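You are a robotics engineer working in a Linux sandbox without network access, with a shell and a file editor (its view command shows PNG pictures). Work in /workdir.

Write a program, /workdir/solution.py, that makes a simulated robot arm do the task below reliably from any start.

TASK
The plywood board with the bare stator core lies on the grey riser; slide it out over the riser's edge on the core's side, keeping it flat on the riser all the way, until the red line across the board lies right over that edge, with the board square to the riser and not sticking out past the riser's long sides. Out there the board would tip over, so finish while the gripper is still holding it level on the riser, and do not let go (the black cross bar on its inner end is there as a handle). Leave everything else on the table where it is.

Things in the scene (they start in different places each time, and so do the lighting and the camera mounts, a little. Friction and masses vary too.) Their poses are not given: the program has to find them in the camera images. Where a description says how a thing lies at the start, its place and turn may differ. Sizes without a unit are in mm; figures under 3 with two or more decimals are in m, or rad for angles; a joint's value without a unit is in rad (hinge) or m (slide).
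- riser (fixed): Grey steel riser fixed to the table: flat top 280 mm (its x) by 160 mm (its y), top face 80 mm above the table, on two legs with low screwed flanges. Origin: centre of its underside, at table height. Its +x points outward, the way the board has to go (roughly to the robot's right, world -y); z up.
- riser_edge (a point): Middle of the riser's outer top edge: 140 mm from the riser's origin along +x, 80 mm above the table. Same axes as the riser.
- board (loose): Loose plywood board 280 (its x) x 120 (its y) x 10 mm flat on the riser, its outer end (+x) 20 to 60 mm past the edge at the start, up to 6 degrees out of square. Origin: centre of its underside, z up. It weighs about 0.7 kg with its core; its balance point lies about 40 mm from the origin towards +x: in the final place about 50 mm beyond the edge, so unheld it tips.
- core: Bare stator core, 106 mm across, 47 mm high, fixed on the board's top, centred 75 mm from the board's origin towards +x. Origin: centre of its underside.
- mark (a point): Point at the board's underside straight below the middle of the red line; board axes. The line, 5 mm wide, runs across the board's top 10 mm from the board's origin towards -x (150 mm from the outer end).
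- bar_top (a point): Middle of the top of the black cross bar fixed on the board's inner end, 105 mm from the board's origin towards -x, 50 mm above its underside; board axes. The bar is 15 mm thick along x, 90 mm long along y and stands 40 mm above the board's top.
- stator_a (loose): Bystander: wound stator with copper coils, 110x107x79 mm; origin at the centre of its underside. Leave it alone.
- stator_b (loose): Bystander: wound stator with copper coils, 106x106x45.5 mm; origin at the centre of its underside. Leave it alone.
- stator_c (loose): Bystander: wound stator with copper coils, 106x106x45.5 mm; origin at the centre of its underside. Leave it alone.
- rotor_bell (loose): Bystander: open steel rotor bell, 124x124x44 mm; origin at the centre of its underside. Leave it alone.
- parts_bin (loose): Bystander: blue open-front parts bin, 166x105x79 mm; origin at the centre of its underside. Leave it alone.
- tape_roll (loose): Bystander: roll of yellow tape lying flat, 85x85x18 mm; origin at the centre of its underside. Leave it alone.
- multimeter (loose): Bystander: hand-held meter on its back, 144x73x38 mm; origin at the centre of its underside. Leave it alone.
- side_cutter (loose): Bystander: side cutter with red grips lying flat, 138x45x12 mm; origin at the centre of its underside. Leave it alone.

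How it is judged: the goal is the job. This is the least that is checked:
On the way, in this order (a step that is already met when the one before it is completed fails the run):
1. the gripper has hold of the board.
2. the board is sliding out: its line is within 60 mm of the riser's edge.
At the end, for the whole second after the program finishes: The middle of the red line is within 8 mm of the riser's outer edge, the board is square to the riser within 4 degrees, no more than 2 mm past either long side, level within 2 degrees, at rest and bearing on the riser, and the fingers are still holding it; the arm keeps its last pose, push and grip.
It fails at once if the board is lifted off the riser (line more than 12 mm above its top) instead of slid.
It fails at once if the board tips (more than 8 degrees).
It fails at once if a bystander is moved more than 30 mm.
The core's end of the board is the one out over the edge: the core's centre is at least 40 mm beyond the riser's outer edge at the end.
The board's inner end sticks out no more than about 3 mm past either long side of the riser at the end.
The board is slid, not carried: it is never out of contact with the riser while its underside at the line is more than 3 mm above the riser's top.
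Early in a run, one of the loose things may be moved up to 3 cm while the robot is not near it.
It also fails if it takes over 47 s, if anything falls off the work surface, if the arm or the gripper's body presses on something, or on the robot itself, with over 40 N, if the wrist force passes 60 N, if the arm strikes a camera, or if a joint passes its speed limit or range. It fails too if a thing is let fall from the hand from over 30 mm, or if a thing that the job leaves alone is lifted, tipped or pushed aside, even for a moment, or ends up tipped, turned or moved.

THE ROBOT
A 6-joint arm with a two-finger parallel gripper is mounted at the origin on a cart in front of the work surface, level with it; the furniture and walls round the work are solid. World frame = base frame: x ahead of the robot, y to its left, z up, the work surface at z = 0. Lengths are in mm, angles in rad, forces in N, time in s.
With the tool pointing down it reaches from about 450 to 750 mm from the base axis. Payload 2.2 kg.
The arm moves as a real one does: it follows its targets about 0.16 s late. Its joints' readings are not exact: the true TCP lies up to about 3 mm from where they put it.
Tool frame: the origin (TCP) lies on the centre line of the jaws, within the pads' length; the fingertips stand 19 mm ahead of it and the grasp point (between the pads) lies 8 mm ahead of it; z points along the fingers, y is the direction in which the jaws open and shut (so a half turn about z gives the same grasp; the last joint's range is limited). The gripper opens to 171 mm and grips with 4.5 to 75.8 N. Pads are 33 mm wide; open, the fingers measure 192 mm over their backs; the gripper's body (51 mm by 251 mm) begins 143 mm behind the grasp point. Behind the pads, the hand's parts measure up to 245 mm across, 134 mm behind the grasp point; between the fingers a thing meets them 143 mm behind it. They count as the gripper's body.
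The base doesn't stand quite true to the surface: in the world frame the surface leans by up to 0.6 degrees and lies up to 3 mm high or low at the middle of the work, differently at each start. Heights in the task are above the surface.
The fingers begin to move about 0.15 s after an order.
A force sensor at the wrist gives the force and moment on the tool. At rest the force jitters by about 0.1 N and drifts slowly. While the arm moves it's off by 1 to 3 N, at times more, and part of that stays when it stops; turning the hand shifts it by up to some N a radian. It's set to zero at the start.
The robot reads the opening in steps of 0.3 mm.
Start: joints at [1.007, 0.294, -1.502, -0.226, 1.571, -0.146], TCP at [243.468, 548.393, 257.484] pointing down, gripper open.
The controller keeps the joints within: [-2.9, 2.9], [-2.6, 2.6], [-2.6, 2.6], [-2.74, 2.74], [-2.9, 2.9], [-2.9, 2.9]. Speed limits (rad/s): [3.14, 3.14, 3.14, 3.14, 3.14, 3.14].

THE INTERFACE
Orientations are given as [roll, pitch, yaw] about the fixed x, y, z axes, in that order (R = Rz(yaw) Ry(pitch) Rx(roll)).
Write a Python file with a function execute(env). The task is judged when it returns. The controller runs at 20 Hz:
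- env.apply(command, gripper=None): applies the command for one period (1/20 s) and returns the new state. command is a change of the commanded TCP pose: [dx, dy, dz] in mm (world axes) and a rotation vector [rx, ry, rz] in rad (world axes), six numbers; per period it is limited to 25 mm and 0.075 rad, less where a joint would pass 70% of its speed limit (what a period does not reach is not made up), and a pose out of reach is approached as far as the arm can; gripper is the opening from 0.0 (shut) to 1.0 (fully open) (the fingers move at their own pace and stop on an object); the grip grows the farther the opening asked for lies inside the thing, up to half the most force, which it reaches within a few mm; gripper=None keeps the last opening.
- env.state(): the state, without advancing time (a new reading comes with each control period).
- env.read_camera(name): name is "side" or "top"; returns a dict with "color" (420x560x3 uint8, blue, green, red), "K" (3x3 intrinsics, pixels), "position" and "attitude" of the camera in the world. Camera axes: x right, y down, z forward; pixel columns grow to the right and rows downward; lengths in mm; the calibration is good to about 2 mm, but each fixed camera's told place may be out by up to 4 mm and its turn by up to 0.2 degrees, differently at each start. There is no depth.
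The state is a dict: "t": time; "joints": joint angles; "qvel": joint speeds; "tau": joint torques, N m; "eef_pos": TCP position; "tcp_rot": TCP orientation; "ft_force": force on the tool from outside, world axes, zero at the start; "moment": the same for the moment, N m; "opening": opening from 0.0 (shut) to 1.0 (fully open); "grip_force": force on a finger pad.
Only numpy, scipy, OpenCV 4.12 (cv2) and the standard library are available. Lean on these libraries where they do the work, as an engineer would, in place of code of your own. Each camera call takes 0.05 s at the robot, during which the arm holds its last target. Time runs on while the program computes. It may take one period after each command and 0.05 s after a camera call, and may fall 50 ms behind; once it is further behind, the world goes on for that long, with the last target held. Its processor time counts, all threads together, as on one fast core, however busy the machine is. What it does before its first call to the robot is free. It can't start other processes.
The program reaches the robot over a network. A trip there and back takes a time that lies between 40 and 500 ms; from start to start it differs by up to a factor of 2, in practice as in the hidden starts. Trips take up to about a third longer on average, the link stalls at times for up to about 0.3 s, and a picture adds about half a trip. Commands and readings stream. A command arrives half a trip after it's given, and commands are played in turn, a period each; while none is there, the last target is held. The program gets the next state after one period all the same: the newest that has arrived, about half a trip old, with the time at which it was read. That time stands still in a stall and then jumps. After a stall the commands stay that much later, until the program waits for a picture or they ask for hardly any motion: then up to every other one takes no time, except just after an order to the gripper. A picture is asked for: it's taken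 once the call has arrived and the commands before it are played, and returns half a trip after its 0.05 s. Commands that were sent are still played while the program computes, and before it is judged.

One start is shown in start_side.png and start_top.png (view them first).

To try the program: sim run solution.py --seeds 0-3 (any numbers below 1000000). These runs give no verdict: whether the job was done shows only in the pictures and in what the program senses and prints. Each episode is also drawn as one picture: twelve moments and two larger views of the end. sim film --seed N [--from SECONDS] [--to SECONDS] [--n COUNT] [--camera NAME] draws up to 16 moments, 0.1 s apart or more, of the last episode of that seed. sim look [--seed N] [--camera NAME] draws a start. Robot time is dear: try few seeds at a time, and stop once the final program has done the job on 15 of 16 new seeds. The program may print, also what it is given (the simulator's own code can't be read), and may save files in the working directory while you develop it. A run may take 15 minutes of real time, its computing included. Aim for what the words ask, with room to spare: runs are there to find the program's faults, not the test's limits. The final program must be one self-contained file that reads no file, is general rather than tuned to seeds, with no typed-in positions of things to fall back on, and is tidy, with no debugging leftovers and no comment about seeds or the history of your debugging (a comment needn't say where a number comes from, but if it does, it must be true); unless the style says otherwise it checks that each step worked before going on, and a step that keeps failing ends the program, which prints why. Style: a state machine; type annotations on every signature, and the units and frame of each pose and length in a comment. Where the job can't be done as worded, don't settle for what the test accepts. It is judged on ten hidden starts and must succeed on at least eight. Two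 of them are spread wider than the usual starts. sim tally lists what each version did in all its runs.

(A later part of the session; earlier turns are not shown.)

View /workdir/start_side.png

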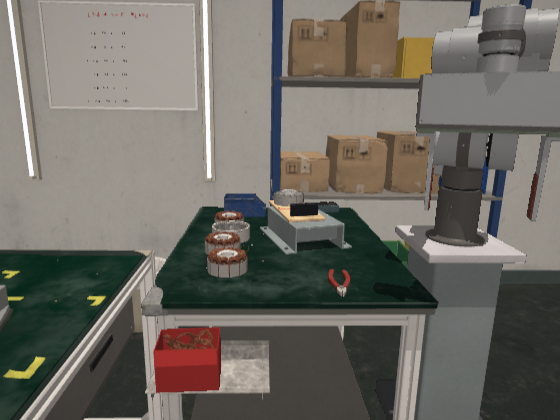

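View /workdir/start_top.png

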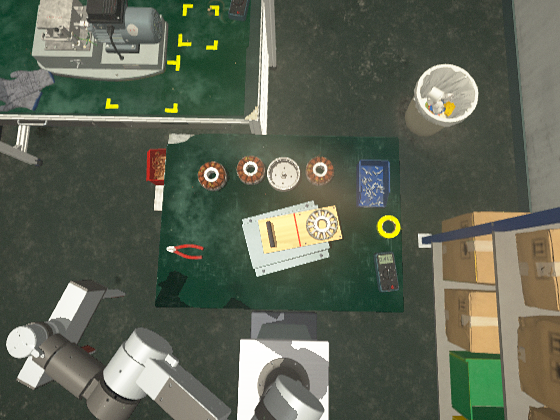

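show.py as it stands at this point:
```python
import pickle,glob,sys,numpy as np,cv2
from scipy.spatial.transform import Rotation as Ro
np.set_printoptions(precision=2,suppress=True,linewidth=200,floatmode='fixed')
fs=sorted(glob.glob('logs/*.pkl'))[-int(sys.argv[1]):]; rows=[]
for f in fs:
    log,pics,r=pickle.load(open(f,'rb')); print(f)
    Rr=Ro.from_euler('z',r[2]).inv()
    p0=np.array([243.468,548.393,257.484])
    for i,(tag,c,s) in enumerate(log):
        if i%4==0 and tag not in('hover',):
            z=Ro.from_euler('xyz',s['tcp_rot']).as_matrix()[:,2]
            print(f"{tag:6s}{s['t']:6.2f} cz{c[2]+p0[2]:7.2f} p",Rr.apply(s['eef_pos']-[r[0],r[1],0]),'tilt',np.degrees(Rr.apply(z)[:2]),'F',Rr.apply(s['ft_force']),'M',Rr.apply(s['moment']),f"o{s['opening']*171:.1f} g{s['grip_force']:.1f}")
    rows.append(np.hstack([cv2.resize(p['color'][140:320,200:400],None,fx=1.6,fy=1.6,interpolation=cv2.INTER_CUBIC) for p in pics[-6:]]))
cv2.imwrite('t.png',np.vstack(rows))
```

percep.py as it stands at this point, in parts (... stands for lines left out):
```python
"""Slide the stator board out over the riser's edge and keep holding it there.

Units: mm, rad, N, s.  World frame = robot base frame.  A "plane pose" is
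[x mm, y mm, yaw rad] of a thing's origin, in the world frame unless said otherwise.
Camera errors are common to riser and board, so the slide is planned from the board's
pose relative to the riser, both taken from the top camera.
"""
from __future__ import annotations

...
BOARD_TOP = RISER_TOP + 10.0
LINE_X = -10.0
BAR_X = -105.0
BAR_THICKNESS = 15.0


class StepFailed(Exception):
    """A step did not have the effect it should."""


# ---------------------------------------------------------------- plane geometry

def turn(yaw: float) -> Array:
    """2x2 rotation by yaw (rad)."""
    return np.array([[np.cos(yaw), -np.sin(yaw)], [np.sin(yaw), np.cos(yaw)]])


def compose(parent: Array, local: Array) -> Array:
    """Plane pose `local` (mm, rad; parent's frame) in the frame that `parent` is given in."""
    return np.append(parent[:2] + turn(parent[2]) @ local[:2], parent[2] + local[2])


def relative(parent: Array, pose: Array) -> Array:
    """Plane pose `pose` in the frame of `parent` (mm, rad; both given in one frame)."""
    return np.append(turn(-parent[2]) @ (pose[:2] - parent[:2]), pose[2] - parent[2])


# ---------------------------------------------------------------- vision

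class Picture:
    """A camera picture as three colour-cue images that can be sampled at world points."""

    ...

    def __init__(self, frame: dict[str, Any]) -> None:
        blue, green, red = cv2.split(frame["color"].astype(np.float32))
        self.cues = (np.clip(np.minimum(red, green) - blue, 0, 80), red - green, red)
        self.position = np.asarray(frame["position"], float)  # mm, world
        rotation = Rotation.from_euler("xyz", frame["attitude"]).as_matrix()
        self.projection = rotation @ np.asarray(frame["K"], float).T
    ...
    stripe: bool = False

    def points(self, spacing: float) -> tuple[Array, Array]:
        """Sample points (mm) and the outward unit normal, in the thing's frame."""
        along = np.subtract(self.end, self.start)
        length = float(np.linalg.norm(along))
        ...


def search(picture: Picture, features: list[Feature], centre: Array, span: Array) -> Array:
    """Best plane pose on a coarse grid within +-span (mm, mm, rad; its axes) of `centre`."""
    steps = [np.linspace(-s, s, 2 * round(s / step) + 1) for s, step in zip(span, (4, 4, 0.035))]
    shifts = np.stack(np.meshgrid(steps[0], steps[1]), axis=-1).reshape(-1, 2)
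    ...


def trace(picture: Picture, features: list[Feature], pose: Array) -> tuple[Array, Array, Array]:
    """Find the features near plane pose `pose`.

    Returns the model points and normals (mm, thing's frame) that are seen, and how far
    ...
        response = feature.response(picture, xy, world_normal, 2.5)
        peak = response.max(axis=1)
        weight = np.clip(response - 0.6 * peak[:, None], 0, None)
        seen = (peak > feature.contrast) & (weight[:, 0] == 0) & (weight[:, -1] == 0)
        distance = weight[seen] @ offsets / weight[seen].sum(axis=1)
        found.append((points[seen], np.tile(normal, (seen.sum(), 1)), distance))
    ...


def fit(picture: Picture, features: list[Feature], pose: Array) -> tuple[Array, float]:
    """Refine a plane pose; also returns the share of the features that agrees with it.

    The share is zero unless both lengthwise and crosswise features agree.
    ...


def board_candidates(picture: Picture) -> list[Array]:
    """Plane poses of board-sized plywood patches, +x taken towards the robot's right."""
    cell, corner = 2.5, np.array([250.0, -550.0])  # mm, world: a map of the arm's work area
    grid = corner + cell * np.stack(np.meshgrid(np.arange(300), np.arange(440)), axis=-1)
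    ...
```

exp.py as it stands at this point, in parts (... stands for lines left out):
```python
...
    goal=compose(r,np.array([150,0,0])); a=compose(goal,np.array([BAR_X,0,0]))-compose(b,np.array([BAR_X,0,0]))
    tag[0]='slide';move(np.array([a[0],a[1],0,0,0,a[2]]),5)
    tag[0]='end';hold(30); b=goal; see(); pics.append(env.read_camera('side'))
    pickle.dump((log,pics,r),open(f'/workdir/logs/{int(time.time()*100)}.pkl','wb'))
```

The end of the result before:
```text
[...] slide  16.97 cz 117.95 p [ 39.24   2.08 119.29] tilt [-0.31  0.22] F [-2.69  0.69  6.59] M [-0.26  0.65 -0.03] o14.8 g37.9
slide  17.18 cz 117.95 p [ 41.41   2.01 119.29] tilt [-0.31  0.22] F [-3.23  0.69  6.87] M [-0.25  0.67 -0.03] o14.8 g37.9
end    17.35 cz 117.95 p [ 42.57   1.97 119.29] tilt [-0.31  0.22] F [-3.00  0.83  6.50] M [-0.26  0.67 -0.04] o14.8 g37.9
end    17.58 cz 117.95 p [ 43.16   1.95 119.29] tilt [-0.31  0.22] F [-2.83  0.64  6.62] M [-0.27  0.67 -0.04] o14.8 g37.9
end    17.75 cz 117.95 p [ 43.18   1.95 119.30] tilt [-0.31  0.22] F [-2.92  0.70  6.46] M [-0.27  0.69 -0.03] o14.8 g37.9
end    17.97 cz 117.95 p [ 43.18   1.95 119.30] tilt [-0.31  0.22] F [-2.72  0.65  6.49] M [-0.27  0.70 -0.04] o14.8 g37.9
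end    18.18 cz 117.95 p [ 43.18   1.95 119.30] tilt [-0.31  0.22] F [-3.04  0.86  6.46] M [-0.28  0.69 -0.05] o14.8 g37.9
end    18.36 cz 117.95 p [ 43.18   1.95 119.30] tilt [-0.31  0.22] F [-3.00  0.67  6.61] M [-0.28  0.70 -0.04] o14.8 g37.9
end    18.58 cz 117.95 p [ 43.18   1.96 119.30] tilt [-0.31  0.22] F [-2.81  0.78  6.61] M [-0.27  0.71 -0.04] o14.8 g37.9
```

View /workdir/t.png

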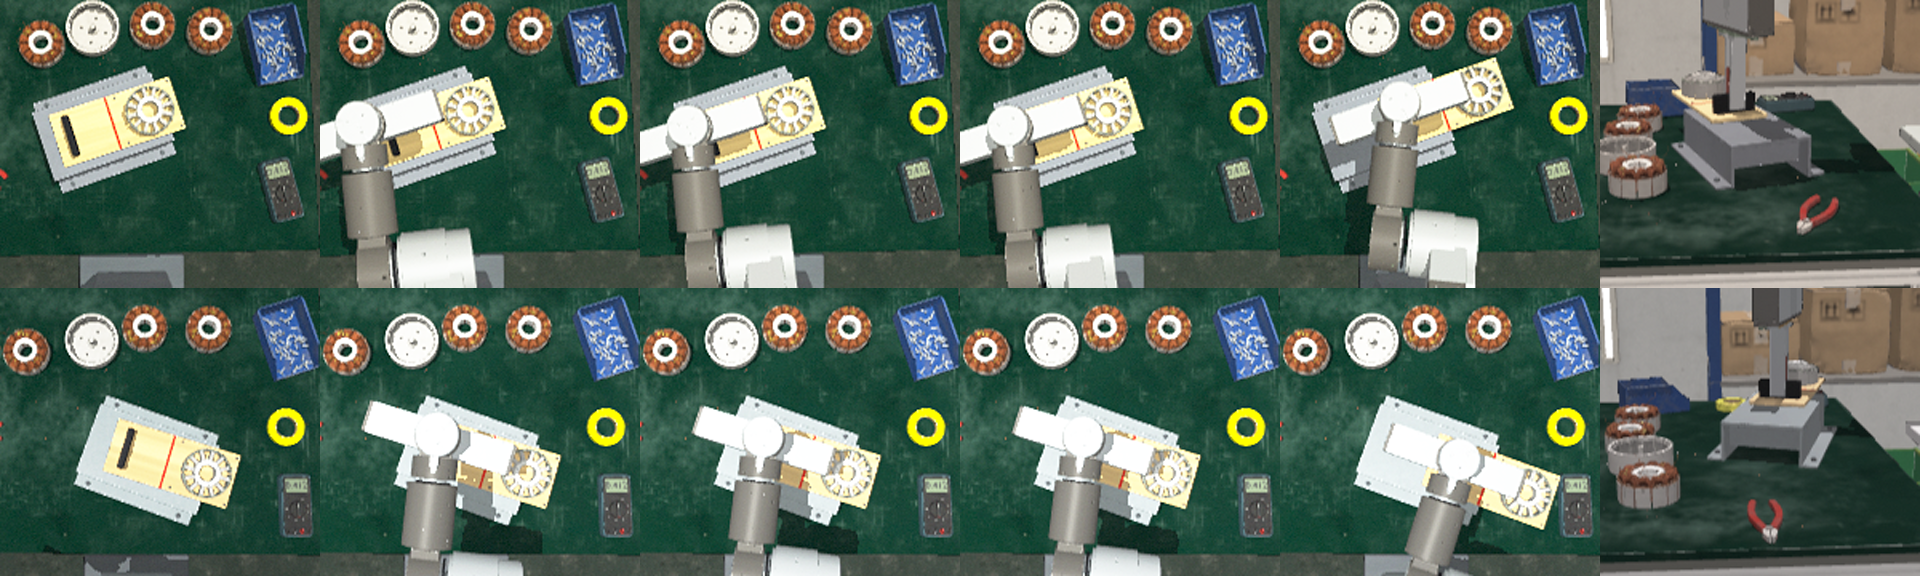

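```bash
cd /workdir; python3 - <<'E'
s=open('percep.py').read()
s=s.replace('''Units: mm, rad, N, s.  World frame = robot base frame.  A "plane pose" is
[x mm, y mm, yaw rad] of a thing's origin, in the world frame unless said otherwise.
Camera errors are common to riser and board, so the slide is planned from the board's
pose relative to the riser, both taken from the top camera.
''','''The jaws grip the cross bar across its thickness and push the board down on the riser
while it slides, so that it stays flat once its balance point is past the edge.  Riser and
board are both measured with the top camera, whose mounting error drops out of their
relative pose; the slide is planned and then corrected from that relative pose.

Units: mm, rad, N, s.  World frame = robot base frame.  A "plane pose" is
[x mm, y mm, yaw rad] of a thing's origin, in the world frame unless said otherwise.
''')
s=s.replace('''BAR_THICKNESS = 15.0
''','''BAR_THICKNESS = 15.0

# Plane poses (mm, mm, rad).
BAR_ON_BOARD = np.array([BAR_X, 0.0, 0.0])                   # board frame
GOAL_ON_RISER = np.array([RISER_HALF_X - LINE_X, 0.0, 0.0])  # the board's origin, riser frame
GOAL_TOLERANCE = np.array([1.5, 4.0, np.radians(1.0)])       # riser axes

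# Hand.
HOVER_Z = 185.0          # mm, TCP, world: fingertips well above the bar and the core
GRASP_Z = 120.0          # mm, TCP, world: fingertips 11 mm above the board's top
FULL_OPENING = 171.0     # mm
APPROACH_OPENING = 80.0  # mm
MAX_GRASP_X = -40.0      # mm, riser frame: closing farther out could nudge the board to tip
MIN_GRIP = 20.0          # N on a pad

# Push and force limits.
PUSH = 11.0              # N down on the bar; about 4 N balance the overhanging board
PUSH_TOLERANCE = 3.0     # N
PUSH_GAIN = 0.1          # mm/s per N, low because of the link's delay
MAX_PUSH_DEPTH = 10.0    # mm of commanded travel below the grasp height
FREE_FORCE_LIMIT = 12.0  # N, with an empty hand
HELD_FORCE_LIMIT = 35.0  # N, with the board in the hand

PERIOD = 0.05            # s
DEADLINE = 42.0          # s: no step starts later
MAX_FAILURES = 4         # of any one step
''')
s=s.replace('''        self.cues = (np.clip(np.minimum(red, green) - blue, 0, 80), red - green, red)
''','''        # Plywood is yellowish but pale, unlike the tape and the copper.
        plywood = np.minimum(np.minimum(red, green) - blue, 2 * (blue - 0.3 * red))
        self.cues = (np.clip(plywood, 0, 80), red - green, red)
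''')
s=s.replace('''    """Plane poses of board-sized plywood patches, +x taken towards the robot's right."""''','''    """Plane poses (mm, rad, world) of board-sized plywood patches, +x to the robot's right."""''')
s=s.replace('''"""Find the features near plane pose `pose`.''','''"""Find the features of a thing that lies near plane pose `pose` (mm, rad, world).''')
s=s.replace('''"""Refine a plane pose; also returns the share of the features that agrees with it.''','''"""Refine a plane pose (mm, rad, world); also returns the share of features that agree.''')
s=s.replace('''"""Best plane pose on a coarse grid within +-span (mm, mm, rad; its axes) of `centre`."""''','''"""Best plane pose (world) on a grid within +-span (mm, mm, rad; own axes) of `centre`."""''')
s=s.replace('''"""Sample points (mm) and the outward unit normal, in the thing's frame."""''','''"""Points `spacing` mm apart and the outward unit normal (mm, thing's frame)."""''')
s=s.replace('''        seen = (peak > feature.contrast)''','''        seen = (peak > feature.contrast)''')
s+='''

def locate(picture: Picture, features: list[Feature], guesses: list[Array], span: Array,
           least_share: float, name: str) -> Array:
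    """Plane pose (mm, rad, world) of a thing within +-span (mm, mm, rad) of one of the guesses."""
    fits = [fit(picture, features, search(picture, features, guess, span)) for guess in guesses]
    pose, share = max(fits, key=lambda result: result[1], default=(np.zeros(3), 0.0))
    if share < least_share:
        raise StepFailed(f"{name} not found in the picture ({share:.0%} of its outline seen)")
    return pose


# ---------------------------------------------------------------- arm

class Arm:
    """Smooth, force-guarded TCP moves, with an optional regulated downward push."""

    def __init__(self, env: Any) -> None:
        self.env = env
        self.state: dict[str, Any] = env.state()
        self.force_zero = np.zeros(3)  # N, world
        self.force_limit = np.inf      # N
        self.pushing = False
        self.push_depth = 0.0          # mm, commanded world -z travel of the push

    @property
    def force(self) -> Array:
        """Force on the tool (N, world); +z is the reaction to a downward push."""
        return self.state["ft_force"] - self.force_zero

    @property
    def opening(self) -> float:
        """Gap between the pads (mm)."""
        return self.state["opening"] * FULL_OPENING

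    def tick(self, step: Array, opening: float | None = None) -> None:
        """One period: step is [mm x3, rotation vector rad x3], world; opening in mm."""
        command = step.copy()
        if self.pushing:
            lower = PUSH_GAIN * PERIOD * (PUSH - self.force[2])
            depth = float(np.clip(self.push_depth + lower, -MAX_PUSH_DEPTH, MAX_PUSH_DEPTH))
            command[2] -= depth - self.push_depth
            self.push_depth = depth
        self.state = self.env.apply(command, None if opening is None else opening / FULL_OPENING)

    def hold(self, duration: float, opening: float | None = None) -> None:
        """Stay in place for `duration` s; opening in mm."""
        for _ in range(round(duration / PERIOD)):
            self.tick(np.zeros(6), opening)

    def mean_force(self) -> Array:
        """The force (N, world) averaged over a short stay."""
        readings = []
        for _ in range(6):
            self.hold(PERIOD)
            readings.append(self.force)
        return np.mean(readings, axis=0)

    def settle(self) -> None:
        """Wait out the link's delay, then until fresh readings show the TCP at rest."""
        self.hold(0.7)
        for _ in range(8):
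            before = self.state
            self.hold(0.2)
            travel = np.linalg.norm(self.state["eef_pos"] - before["eef_pos"])  # mm
            if self.state["t"] - before["t"] > 0.1 and travel < 0.4:
                return

    def move_by(self, change: Array, speed: float, opening: float | None = None) -> None:
        """Move by [mm x3, rotation vector rad x3], world, at a mean speed in mm/s."""
        travel = max(np.linalg.norm(change[:3]), 300.0 * np.linalg.norm(change[3:]))  # mm
        time = np.linspace(0, 1, round(max(0.6, travel / speed) / PERIOD) + 1)
        for share in np.diff(time * time * (3 - 2 * time)):
            self.tick(share * change, opening)
            if np.linalg.norm(self.force) > self.force_limit:
                raise StepFailed(f"unexpected force of {np.linalg.norm(self.force):.0f} N")
        self.settle()

    def error_to(self, position: Array, yaw: float) -> Array:
        """[mm x3, rotation vector rad x3] to a downward TCP pose (mm, rad), all world."""
        wanted = Rotation.from_euler("xyz", [np.pi, 0.0, yaw])
        rotation = wanted * Rotation.from_euler("xyz", self.state["tcp_rot"]).inv()
        return np.append(position - self.state["eef_pos"], rotation.as_rotvec())

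    def move_to(self, position: Array, yaw: float, speed: float, tolerance: float) -> None:
        """Take the open hand to a downward TCP pose (mm, rad, world); mm/s; tolerance in mm."""
        for _ in range(2):
            self.move_by(self.error_to(position, yaw), speed, APPROACH_OPENING)
            miss = np.linalg.norm(self.error_to(position, yaw)[:3])
            if miss < tolerance:
                return
        raise StepFailed(f"the hand stopped {miss:.1f} mm from its target")


# ---------------------------------------------------------------- the job

class Step(Enum):
    SURVEY = auto()
    HOVER = auto()
    DESCEND = auto()
    GRIP = auto()
    PRESS = auto()
    MEASURE = auto()
    SLIDE = auto()
    FINISH = auto()
    WITHDRAW = auto()
    DONE = auto()


class Job:
    """The state machine: each step checks its own result and returns the next step."""

    def __init__(self, env: Any) -> None:
        self.env = env
        self.arm = Arm(env)
        self.riser = np.zeros(3)  # plane pose, mm and rad, world; set by SURVEY
        self.board = np.zeros(3)  # plane pose, mm and rad, world; set by SURVEY
        # Each step's action, and the step to go on with if it fails.  No step after
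        # GRIP leads back to opening the hand.
        self.steps: dict[Step, tuple[Callable[[], Step], Step]] = {
            Step.SURVEY: (self.survey, Step.SURVEY),
            Step.HOVER: (self.hover, Step.HOVER),
            Step.DESCEND: (self.descend, Step.WITHDRAW),
            Step.GRIP: (self.grip, Step.WITHDRAW),
            Step.PRESS: (self.press, Step.PRESS),
            Step.MEASURE: (self.measure, Step.MEASURE),
            Step.SLIDE: (self.slide, Step.PRESS),
            Step.FINISH: (self.finish, Step.PRESS),
            Step.WITHDRAW: (self.withdraw, Step.WITHDRAW),
        }

    def run(self) -> None:
        """Run the steps until the job is done, a step keeps failing or time is up."""
        step = Step.SURVEY
        failures = dict.fromkeys(Step, 0)
        while step is not Step.DONE:
            if self.env.state()["t"] > DEADLINE:
                print(f"Stopped: out of time before {step.name}.")
                return
            action, recovery = self.steps[step]
            try:
                step = action()
            except StepFailed as reason:
                failures[step] += 1
                print(f"{step.name} failed: {reason}.")
                if failures[step] >= MAX_FAILURES:
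                    print(f"Stopped: {step.name} keeps failing.")
                    return
                self.arm.settle()
                step = recovery

    def look(self) -> Picture:
        """A fresh picture from the top camera."""
        return Picture(self.env.read_camera("top"))

    def track_board(self) -> float:
        """Find the partly hidden board again; returns how far its bar has shifted (mm)."""
        before = compose(self.board, BAR_ON_BOARD)
        self.board = locate(self.look(), BOARD, [self.board], np.array([44, 44, 0.14]), 0.25, "board")
        return float(np.linalg.norm(relative(before, compose(self.board, BAR_ON_BOARD))[:2]))

    def grasp_pose(self, z: float) -> tuple[Array, float]:
        """TCP position (mm) at height z (mm) and yaw (rad), world, with the jaws astride the bar."""
        bar = relative(self.riser, compose(self.board, BAR_ON_BOARD))  # riser frame
        bar[0] = np.clip(MAX_GRASP_X, bar[0] - 15.0, bar[0])
        x, y, yaw = compose(self.riser, bar)
        return np.array([x, y, z]), yaw + np.pi / 2

    def goal_error(self) -> Array:
        """The board's offset from its goal (mm, mm, rad; riser axes)."""
        return relative(self.riser, self.board) - GOAL_ON_RISER

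    def check_grip(self) -> None:
        """Fail unless something as thick as the bar is firmly between the pads."""
        gap, grip = self.arm.opening, self.arm.state["grip_force"]  # mm, N
        if abs(gap - BAR_THICKNESS) > 3.0 or grip < MIN_GRIP:
            raise StepFailed(f"the bar is not held (opening {gap:.1f} mm, grip {grip:.0f} N)")

    def survey(self) -> Step:
        """Find the board, then the riser under it, while the arm is out of the way."""
        picture = self.look()
        self.board = locate(picture, BOARD, board_candidates(picture),
                            np.array([32, 32, 0.14]), 0.6, "board")
        under_board = compose(self.board, np.array([-40.0, 0.0, 0.0]))
        self.riser = locate(picture, RISER, [under_board], np.array([64, 52, 0.25]), 0.5, "riser")
        return Step.HOVER

    def hover(self) -> Step:
        """Go above the bar, and again if the board has been moved meanwhile."""
        self.arm.move_to(*self.grasp_pose(HOVER_Z), speed=220.0, tolerance=15.0)
        return Step.HOVER if self.track_board() > 8.0 else Step.DESCEND

    def descend(self) -> Step:
        """Lower the open jaws round the bar without touching anything."""
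        self.arm.force_zero += self.arm.mean_force()
        self.arm.force_limit = FREE_FORCE_LIMIT
        self.arm.move_to(*self.grasp_pose(GRASP_Z), speed=40.0, tolerance=2.0)
        contact = self.arm.mean_force()
        if np.linalg.norm(contact) > FREE_FORCE_LIMIT / 2:
            raise StepFailed("the fingers touch something")
        self.arm.force_zero += contact
        if self.track_board() > 8.0:
            raise StepFailed("the board has moved")
        return Step.GRIP

    def grip(self) -> Step:
        """Close slowly, so that the first pad to arrive shifts the board gently."""
        for opening in np.linspace(APPROACH_OPENING, 0.0, 30):
            self.arm.hold(PERIOD, opening)
        self.arm.settle()
        self.check_grip()
        return Step.PRESS

    def withdraw(self) -> Step:
        """Open and rise for a new try; only reached before the board has been slid."""
        self.arm.force_limit = np.inf
        self.arm.hold(1.0, APPROACH_OPENING)
        rise = HOVER_Z - self.arm.state["eef_pos"][2]  # mm, world
        self.arm.move_by(np.array([0, 0, rise, 0, 0, 0]), speed=70.0)
        if self.arm.state["eef_pos"][2] < HOVER_Z - 15.0:
            raise StepFailed("the hand did not rise")
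        self.track_board()
        return Step.HOVER

    def press(self) -> Step:
        """Build up the downward push that keeps the board flat."""
        self.arm.force_limit = HELD_FORCE_LIMIT
        self.arm.pushing = True
        for _ in range(15):
            push = self.arm.mean_force()[2]
            self.check_grip()
            if abs(push - PUSH) < PUSH_TOLERANCE:
                return Step.MEASURE
        raise StepFailed(f"the push is {push:.1f} N instead of {PUSH:.0f} N")

    def measure(self) -> Step:
        """See where the held board lies, and decide whether it has to move."""
        self.track_board()
        return Step.FINISH if np.all(np.abs(self.goal_error()) < GOAL_TOLERANCE) else Step.SLIDE

    def slide(self) -> Step:
        """Slide and square the board by what is missing to the goal."""
        goal = compose(self.riser, GOAL_ON_RISER)
        start = self.arm.state["eef_pos"][:2].copy()  # mm, world
        dx, dy, dyaw = compose(goal, BAR_ON_BOARD) - compose(self.board, BAR_ON_BOARD)
        try:
            self.arm.move_by(np.array([dx, dy, 0, 0, 0, dyaw]), speed=22.0)
        finally:
            self.board[:2] += self.arm.state["eef_pos"][:2] - start
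        self.check_grip()
        return Step.PRESS

    def finish(self) -> Step:
        """Freeze the arm's target and confirm that grip and push last."""
        self.arm.pushing = False
        self.arm.settle()
        push = self.arm.mean_force()[2]
        self.check_grip()
        if abs(push - PUSH) > PUSH_TOLERANCE:
            raise StepFailed(f"the push has drifted to {push:.1f} N")
        along, across, skew = self.goal_error()
        print(f"Done: line {along:+.1f} mm past the edge, {across:+.1f} mm off centre, "
              f"{np.degrees(skew):+.1f} deg out of square, held down with {push:.1f} N.")
        return Step.DONE


def execute(env: Any) -> None:
    """Entry point: do the job and return with the board still held."""
    Job(env).run()
'''
open('solution.py','w').write(s)
E
cat > wrap.txt <<'E'

import pickle,time
_exec=execute
class W:
    def __init__(s,e): s.e=e; s.log=[]; s.pics=[]; s.c=np.zeros(6); s.tag=''
    def state(s): return s.e.state()
    def apply(s,c,g=None):
        r=s.e.apply(c,g); s.c+=c; s.log.append((s.tag,s.c.copy(),r)); return r
    def read_camera(s,n):
        f=s.e.read_camera(n); s.pics.append(f); return f
def execute(env):
    w=W(env); j=Job(w)
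    def mk(k,a):
        def f():
            w.tag=k.name.lower()[:6]; r=a()
            print(k.name,round(env.state()['t'],1),np.round(relative(j.riser,j.board)*[1,1,57.3],1),np.round(j.arm.force,1),round(j.arm.push_depth,1)); return r
        return f
    j.steps={k:(mk(k,a),r) for k,(a,r) in j.steps.items()}
    w.read_camera('side'); j.run(); w.read_camera('side'); print(np.round(j.riser*[1,1,57.3]))
    pickle.dump((w.log,w.pics,j.riser),open(f'/workdir/logs/{int(time.time()*100)}.pkl','wb'))
E
cat solution.py wrap.txt > dev.py; sim run dev.py --seeds 2,4,6,7 || sim run dev.py --seeds 4-7
```

```text
seed 2: ran (23.82 s, 0.09 s of it while the program computed)
  peaks (forces smoothed over 0.04 s; joint_speed as a share of its limit): {'wrist_N': 11.35, 'joint_speed': 0.17}
  printed:
    SURVEY 0.6 [44.5  4.8 -5.2] [0. 0. 0.] 0.0
    HOVER 3.9 [44.3  4.4 -5. ] [-0.1 -0.4  0.4] 0.0
    DESCEND 7.5 [44.5  4.5 -5. ] [0.1 0.  0. ] 0.0
    GRIP 10.0 [44.5  4.5 -5. ] [ 0.  -1.4 -0.5] 0.0
    PRESS 12.1 [44.5  4.5 -5. ] [-3.6 -2.9  8.7] 1.3
    MEASURE 12.4 [40.9  5.5 -5.2] [-3.6 -2.9  8.7] 1.3
    SLIDE 18.3 [146.   -9.1  -5.2] [1.1 4.3 8.7] 3.6
    PRESS 18.6 [146.   -9.1  -5.2] [0.6 4.3 8.8] 3.7
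    MEASURE 18.9 [1.465e+02 6.000e-01 1.000e-01] [0.6 4.3 8.8] 3.7
    SLIDE 20.4 [1.499e+02 7.000e-01 1.000e-01] [1.3 4.2 9.7] 4.0
    PRESS 20.7 [1.499e+02 7.000e-01 1.000e-01] [1.3 4.  9.5] 4.1
    MEASURE 21.0 [1.498e+02 5.000e-01 1.000e-01] [1.3 4.  9.5] 4.1
    Done: line -0.2 mm past the edge, +0.5 mm off centre, +0.1 deg out of square, held down with 9.6 N.
    FINISH 22.2 [1.498e+02 5.000e-01 1.000e-01] [1.2 4.  9.5] 4.1
    [ 474.  169. -106.]
seed 4: ran (24.67 s, 0.1 s of it while the program computed)
  peaks (forces smoothed over 0.04 s; joint_speed as a share of its limit): {'wrist_N': 12.95, 'joint_speed': 0.18}
  printed:
    SURVEY 0.8 [44.2 -2.6 -3.6] [0. 0. 0.] 0.0
    HOVER 4.9 [44.4 -2.3 -3.9] [ 0.3  0.5 -0.1] 0.0
    DESCEND 8.6 [44.4 -2.4 -3.9] [ 0.1 -0.  -0.1] 0.0
    GRIP 10.9 [44.4 -2.4 -3.9] [ 0.5 -0.4 -0.2] 0.0
    PRESS 12.8 [44.4 -2.4 -3.9] [-4.2 -1.2  8.6] 1.2
    MEASURE 13.1 [44.5 -2.4 -4.3] [-4.2 -1.2  8.6] 1.2
    SLIDE 18.8 [146.4  -6.7  -4.3] [ 1.   3.9 10.6] 2.2
    PRESS 19.1 [146.4  -6.7  -4.3] [ 0.9  4.  10.7] 2.2
    MEASURE 19.5 [145.9   0.5   0. ] [ 0.9  4.  10.7] 2.2
    SLIDE 21.0 [149.8   0.2   0. ] [ 1.2  4.2 10.8] 2.3
    PRESS 21.3 [149.8   0.2   0. ] [ 1.4  4.1 11. ] 2.3
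    MEASURE 21.7 [ 1.496e+02  3.000e-01 -1.000e-01] [ 1.4  4.1 11. ] 2.3
    Done: line -0.4 mm past the edge, +0.3 mm off centre, -0.1 deg out of square, held down with 10.9 N.
    FINISH 22.9 [ 1.496e+02  3.000e-01 -1.000e-01] [ 1.4  4.3 11. ] 2.3
    [ 624.   69. -107.]
seed 6: ran (20.18 s, 0.18 s of it while the program computed)
  peaks (forces smoothed over 0.04 s; joint_speed as a share of its limit): {'wrist_N': 12.42, 'joint_speed': 0.23}
  printed:
    SURVEY 0.6 [59.9  3.  -1.8] [0. 0. 0.] 0.0
    HOVER 4.5 [60.2  3.7 -2.2] [-0.1 -0.1  0. ] 0.0
    DESCEND 7.9 [60.2  3.1 -1.9] [-0.  -0.  -0.3] 0.0
    GRIP 10.3 [60.2  3.1 -1.9] [ 1.   0.5 -0.6] 0.0
    PRESS 11.5 [60.2  3.1 -1.9] [-4.3  2.3  8.5] 0.9
    MEASURE 11.8 [60.6  3.1 -2.2] [-4.3  2.3  8.5] 0.9
    SLIDE 16.7 [149.   -2.6  -2.2] [ 0.2  5.6 10.9] 1.4
    PRESS 17.0 [149.   -2.6  -2.2] [ 0.2  5.7 11.1] 1.4
    MEASURE 17.4 [1.495e+02 1.800e+00 1.000e-01] [ 0.2  5.7 11.1] 1.4
    Done: line -0.5 mm past the edge, +1.8 mm off centre, +0.1 deg out of square, held down with 11.1 N.
    FINISH 18.6 [1.495e+02 1.800e+00 1.000e-01] [-0.1  5.7 11.3] 1.4
    [489. -43. -95.]
seed 7: ran (24.22 s, 0.17 s of it while the program computed)
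  peaks (forces smoothed over 0.04 s; joint_speed as a share of its limit): {'wrist_N': 12.89, 'joint_speed': 0.18}
  printed:
    SURVEY 0.7 [32.8  6.9  3.6] [0. 0. 0.] 0.0
    HOVER 3.8 [32.9  6.9  3.5] [-0.  -0.2 -0.1] 0.0
    DESCEND 7.2 [33.4  7.   3.6] [-0.1  0.1 -0. ] 0.0
    GRIP 9.6 [33.4  7.   3.6] [ 0.2 -1.6 -0.1] 0.0
    PRESS 12.0 [33.4  7.   3.6] [-3.6 -3.9  8.5] 1.5
    MEASURE 12.3 [31.5  7.5  3.4] [-3.6 -3.9  8.5] 1.5
    SLIDE 18.6 [145.7   6.1   3.4] [0.3 4.4 8.3] 4.0
    PRESS 18.9 [145.7   6.1   3.4] [0.  4.  8.4] 4.1
    MEASURE 19.3 [146.3   1.1   0.5] [0.  4.  8.4] 4.1
    SLIDE 20.8 [149.8   1.4   0.5] [1.2 4.1 9.1] 4.5
    PRESS 21.1 [149.8   1.4   0.5] [1.2 4.  9.3] 4.5
    MEASURE 21.4 [1.498e+02 6.000e-01 1.000e-01] [1.2 4.  9.3] 4.5
    Done: line -0.2 mm past the edge, +0.6 mm off centre, +0.1 deg out of square, held down with 9.2 N.
    FINISH 22.6 [1.498e+02 6.000e-01 1.000e-01] [0.8 4.1 9.3] 4.5
    [ 514.  228. -101.]
seed 2 drawn, picture: /workdir/pics/film_12_2.png
seed 4 drawn, picture: /workdir/pics/film_12_4.png
seed 6 drawn, picture: /workdir/pics/film_12_6.png
seed 7 drawn, picture: /workdir/pics/film_12_7.png
4 run
```

View /workdir/pics/film_12_7.png

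```bash
cd /workdir; python3 show.py 4 > o.txt; grep -E "slide|finish|pkl" o.txt | awk 'NR%3==0 || /pkl/' | cut -c1-150
cat > ends.py <<'E'
import pickle,glob,sys,numpy as np,cv2,vis
rows=[]
for f in sorted(glob.glob('logs/*.pkl'))[-int(sys.argv[1]):]:
    log,pics,r=pickle.load(open(f,'rb'))
    import solution as S
    g=S.compose(r,np.array([140,0,0]))
    o=vis.Pic(pics[-2]).ortho(g,85,200,120,0.6).astype(np.uint8)
    v=vis.Pic(pics[-1]); u=v.project(np.r_[g[:2],90]).astype(int)
    s=cv2.resize(pics[-1]['color'][u[1]-35:u[1]+32,u[0]-55:u[0]+55],(660,o.shape[0]),interpolation=cv2.INTER_CUBIC)
    rows.append(np.hstack([o,s]))
cv2.imwrite('s.png',np.vstack(rows))
E
python3 ends.py 4
```

View /workdir/s.png

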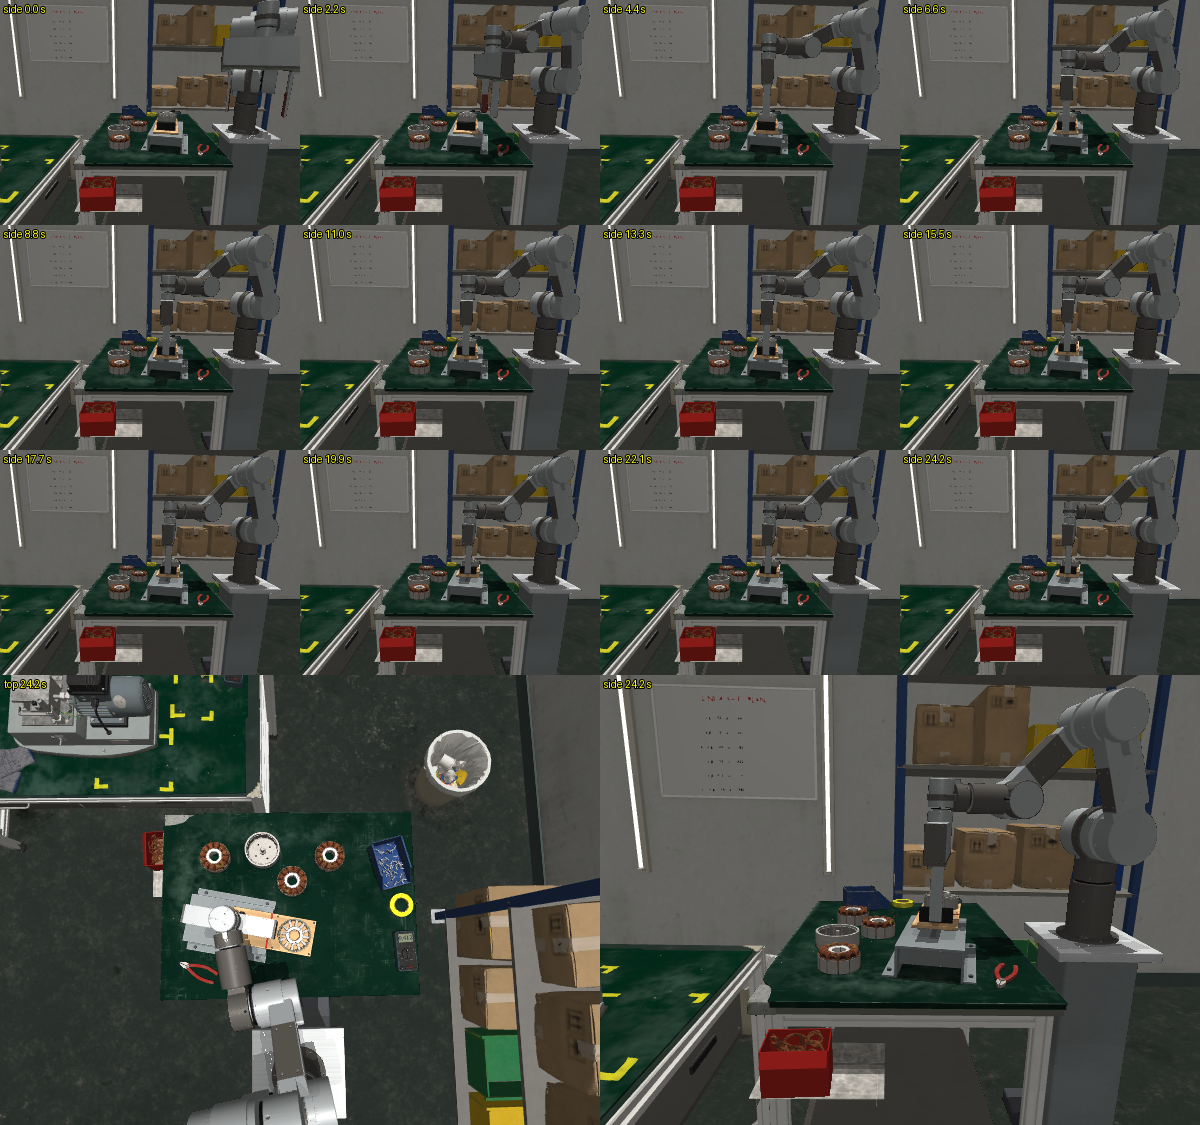

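```text
logs/179921347831.pkl
slide  12.03 cz 119.07 p [-45.10   8.45 119.97] tilt [-0.05  0.12] F [-1.69 -4.82  9.85] M [-1.66  0.65 -0.18] o14.8 g37.9
slide  12.62 cz 118.92 p [-42.40   8.86 119.96] tilt [-0.18  0.20] F [-4.31 -0.05  8.70] M [-0.67  1.17 -0.14] o14.8 g37.9
slide  13.22 cz 118.78 p [-30.46   8.21 119.95] tilt [-0.18  0.23] F [-4.51  0.39  8.88] M [-0.59  1.21 -0.11] o14.8 g37.9
slide  13.82 cz 118.67 p [-12.82   6.94 119.93] tilt [-0.17  0.26] F [-4.77  0.35 10.10] M [-0.68  1.28 -0.15] o14.8 g37.9
slide  14.40 cz 118.62 p [  6.07   5.53 119.92] tilt [-0.16  0.27] F [-5.05 -0.51 10.34] M [-0.73  1.34 -0.16] o14.8 g37.9
slide  15.03 cz 118.59 p [ 23.11   4.22 119.90] tilt [-0.17  0.28] F [-5.53 -0.52 11.28] M [-0.79  1.44 -0.19] o14.8 g37.9
slide  15.60 cz 118.58 p [ 36.19   3.22 119.90] tilt [-0.15  0.29] F [-5.38 -0.02 10.49] M [-0.79  1.40 -0.18] o14.8 g37.9
slide  16.21 cz 118.57 p [ 43.12   2.64 119.90] tilt [-0.15  0.29] F [-5.11  0.04 11.11] M [-0.77  1.39 -0.19] o14.8 g37.9
finish 17.58 cz 118.57 p [ 43.31   2.63 119.90] tilt [-0.15  0.29] F [-5.44 -0.17 11.07] M [-0.81  1.43 -0.20] o14.8 g37.9
finish 18.18 cz 118.57 p [ 43.31   2.63 119.90] tilt [-0.15  0.29] F [-5.43  0.04 11.09] M [-0.81  1.43 -0.20] o14.8 g37.9
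logs/179921347959.pkl
slide  12.90 cz 118.64 p [-60.48  14.70 119.93] tilt [-0.11  0.19] F [ 3.52 -2.47 10.93] M [-0.87 -0.84 -0.24] o14.8 g37.8
slide  13.51 cz 118.39 p [-56.06  12.95 119.90] tilt [-0.37  0.10] F [-4.06  0.05  6.31] M [-0.01  0.62 -0.05] o14.8 g37.9
slide  14.11 cz 118.10 p [-42.95  11.26 119.78] tilt [-0.38  0.12] F [-4.13  0.81  6.47] M [-0.07  0.62 -0.05] o14.8 g37.9
slide  14.73 cz 117.81 p [-24.84   8.87 119.60] tilt [-0.40  0.13] F [-3.96 -0.00  6.30] M [-0.07  0.66 -0.03] o14.8 g37.9
slide  15.33 cz 117.52 p [ -5.49   6.33 119.43] tilt [-0.40  0.15] F [-4.27 -0.35  6.58] M [-0.12  0.64 -0.02] o14.8 g37.9
slide  15.93 cz 117.24 p [ 13.19   3.89 119.27] tilt [-0.41  0.17] F [-4.31  0.24  6.81] M [-0.16  0.62 -0.04] o14.8 g37.9
slide  16.52 cz 116.97 p [ 29.22   1.83 119.17] tilt [-0.42  0.20] F [-3.51  0.26  6.81] M [-0.23  0.66 -0.04] o14.8 g37.9
slide  17.12 cz 116.72 p [ 39.74   0.55 119.22] tilt [-0.48  0.23] F [-4.22 -0.13  6.86] M [-0.31  0.78 -0.05] o14.8 g37.9
slide  17.73 cz 116.51 p [ 44.65   0.03 119.13] tilt [-0.49  0.26] F [-3.82 -0.13  7.82] M [-0.34  0.76 -0.05] o14.8 g37.9
slide  18.97 cz 116.25 p [ 44.80   0.05 119.10] tilt [-0.50  0.29] F [-4.11 -0.54  8.61] M [-0.56  0.66 -0.09] o14.8 g37.9
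slide  19.61 cz 116.11 p [ 46.32   0.14 119.06] tilt [-0.52  0.31] F [-3.99  0.02  9.07] M [-0.37  0.74 -0.04] o14.8 g37.9
slide  20.20 cz 116.00 p [ 48.15   0.07 119.03] tilt [-0.53  0.33] F [-4.16  0.03  9.60] M [-0.45  0.71 -0.04] o14.8 g37.9
finish 21.52 cz 115.94 p [ 48.15   0.07 119.03] tilt [-0.53  0.34] F [-3.87 -0.32  9.64] M [-0.54  0.69 -0.04] o14.8 g37.9
finish 22.07 cz 115.94 p [ 48.15   0.07 119.03] tilt [-0.53  0.34] F [-3.97 -0.06  9.47] M [-0.54  0.68 -0.04] o14.8 g37.9
logs/179921348155.pkl
slide  13.39 cz 118.72 p [-60.38   5.58 119.98] tilt [-0.02  0.13] F [ 1.41 -3.34  8.67] M [-1.34 -0.85 -0.14] o14.8 g37.9
slide  14.00 cz 118.64 p [-60.08   5.37 119.98] tilt [-0.34  0.14] F [-5.15 -0.04  8.04] M [-0.44  0.51 -0.21] o14.8 g38.0
slide  14.57 cz 118.46 p [-50.96   4.87 120.00] tilt [-0.35  0.15] F [-4.80 -0.05  8.18] M [-0.45  0.48 -0.08] o14.8 g38.0
slide  15.19 cz 118.29 p [-34.98   4.23 120.04] tilt [-0.36  0.18] F [-4.78  0.21  7.78] M [-0.49  0.49 -0.10] o14.8 g38.0
slide  15.79 cz 118.14 p [-16.13   3.44 120.08] tilt [-0.36  0.21] F [-4.66 -0.41  8.88] M [-0.57  0.49 -0.12] o14.8 g38.0
slide  16.39 cz 118.00 p [  2.74   2.62 120.13] tilt [-0.36  0.24] F [-4.91 -0.16  9.00] M [-0.62  0.49 -0.14] o14.8 g38.0
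slide  16.97 cz 117.90 p [ 19.85   1.93 120.19] tilt [-0.36  0.27] F [-4.74 -0.36  9.53] M [-0.67  0.49 -0.14] o14.8 g38.0
slide  17.60 cz 117.83 p [ 34.34   1.41 120.35] tilt [-0.37  0.31] F [-4.83  0.16 10.01] M [-0.72  0.55 -0.16] o14.8 g38.0
slide  18.19 cz 117.79 p [ 41.13   1.18 120.49] tilt [-0.40  0.33] F [-4.83 -0.04 10.53] M [-0.77  0.64 -0.17] o14.8 g38.0
slide  18.78 cz 117.77 p [ 41.59   1.17 120.52] tilt [-0.41  0.34] F [-4.86  0.05 10.48] M [-0.78  0.67 -0.19] o14.8 g38.0
slide  19.96 cz 117.75 p [ 41.61   1.17 120.54] tilt [-0.44  0.34] F [-5.35 -0.06 10.70] M [-0.78  0.76 -0.19] o14.8 g38.0
slide  20.52 cz 117.74 p [ 45.38   0.91 120.66] tilt [-0.45  0.36] F [-5.11  0.64 10.45] M [-0.66  0.69 -0.15] o14.8 g37.9
finish 21.78 cz 117.73 p [ 45.42   0.91 120.68] tilt [-0.46  0.37] F [-5.37  0.40 10.67] M [-0.66  0.74 -0.15] o14.8 g37.9
finish 22.37 cz 117.73 p [ 45.42   0.91 120.68] tilt [-0.46  0.37] F [-5.59  0.82 10.69] M [-0.67  0.74 -0.15] o14.8 g37.9
logs/179921348201.pkl
slide  12.78 cz 118.43 p [-72.11   1.58 119.95] tilt [-0.09  0.19] F [ 4.98 -2.66 10.38] M [-1.06 -1.12 -0.21] o14.8 g37.8
slide  13.35 cz 118.24 p [-70.03   0.38 119.93] tilt [-0.43  0.10] F [-3.86  0.85  6.60] M [-0.04  0.70  0.10] o14.8 g37.8
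slide  13.95 cz 117.94 p [-58.88   0.19 119.80] tilt [-0.47  0.10] F [-4.07 -0.30  6.37] M [-0.16  0.76  0.04] o14.8 g37.9
slide  14.57 cz 117.66 p [-41.90   0.14 119.62] tilt [-0.47  0.11] F [-4.39 -0.03  6.54] M [-0.20  0.74  0.02] o14.8 g37.9
slide  15.17 cz 117.40 p [-23.17   0.06 119.43] tilt [-0.47  0.13] F [-4.73  0.19  6.47] M [-0.25  0.73  0.00] o14.8 g37.9
slide  15.78 cz 117.12 p [ -3.25  -0.02 119.22] tilt [-0.47  0.14] F [-4.27  0.71  6.54] M [-0.28  0.72 -0.02] o14.8 g37.9
slide  16.38 cz 116.83 p [ 14.99  -0.08 119.02] tilt [-0.48  0.16] F [-3.91 -0.11  6.70] M [-0.29  0.75 -0.02] o14.8 g37.9
slide  16.97 cz 116.55 p [ 29.78  -0.06 118.89] tilt [-0.49  0.19] F [-3.93 -0.01  6.90] M [-0.35  0.74 -0.04] o14.8 g37.9
slide  17.53 cz 116.31 p [ 39.06   0.01 118.87] tilt [-0.52  0.21] F [-4.21 -0.07  7.37] M [-0.43  0.80 -0.07] o14.8 g37.9
slide  18.18 cz 116.10 p [ 42.17   0.08 118.80] tilt [-0.54  0.24] F [-4.32 -0.52  8.39] M [-0.53  0.83 -0.08] o14.8 g37.9
slide  19.32 cz 115.88 p [ 42.21   0.10 118.78] tilt [-0.54  0.26] F [-3.97 -0.86  8.94] M [-0.72  0.70 -0.10] o14.8 g37.9
slide  19.92 cz 115.73 p [ 44.03   0.36 118.76] tilt [-0.57  0.29] F [-4.51  0.26  8.80] M [-0.40  0.85 -0.05] o14.8 g37.9
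slide  20.51 cz 115.59 p [ 45.78   0.41 118.74] tilt [-0.57  0.31] F [-4.21  0.42  9.48] M [-0.46  0.81 -0.05] o14.8 g37.9
finish 21.62 cz 115.48 p [ 45.81   0.43 118.73] tilt [-0.57  0.32] F [-3.75  0.11  9.52] M [-0.57  0.73 -0.06] o14.8 g37.9
finish 22.22 cz 115.48 p [ 45.81   0.43 118.73] tilt [-0.57  0.32] F [-4.00  0.21  9.78] M [-0.57  0.73 -0.06] o14.8 g37.9
```

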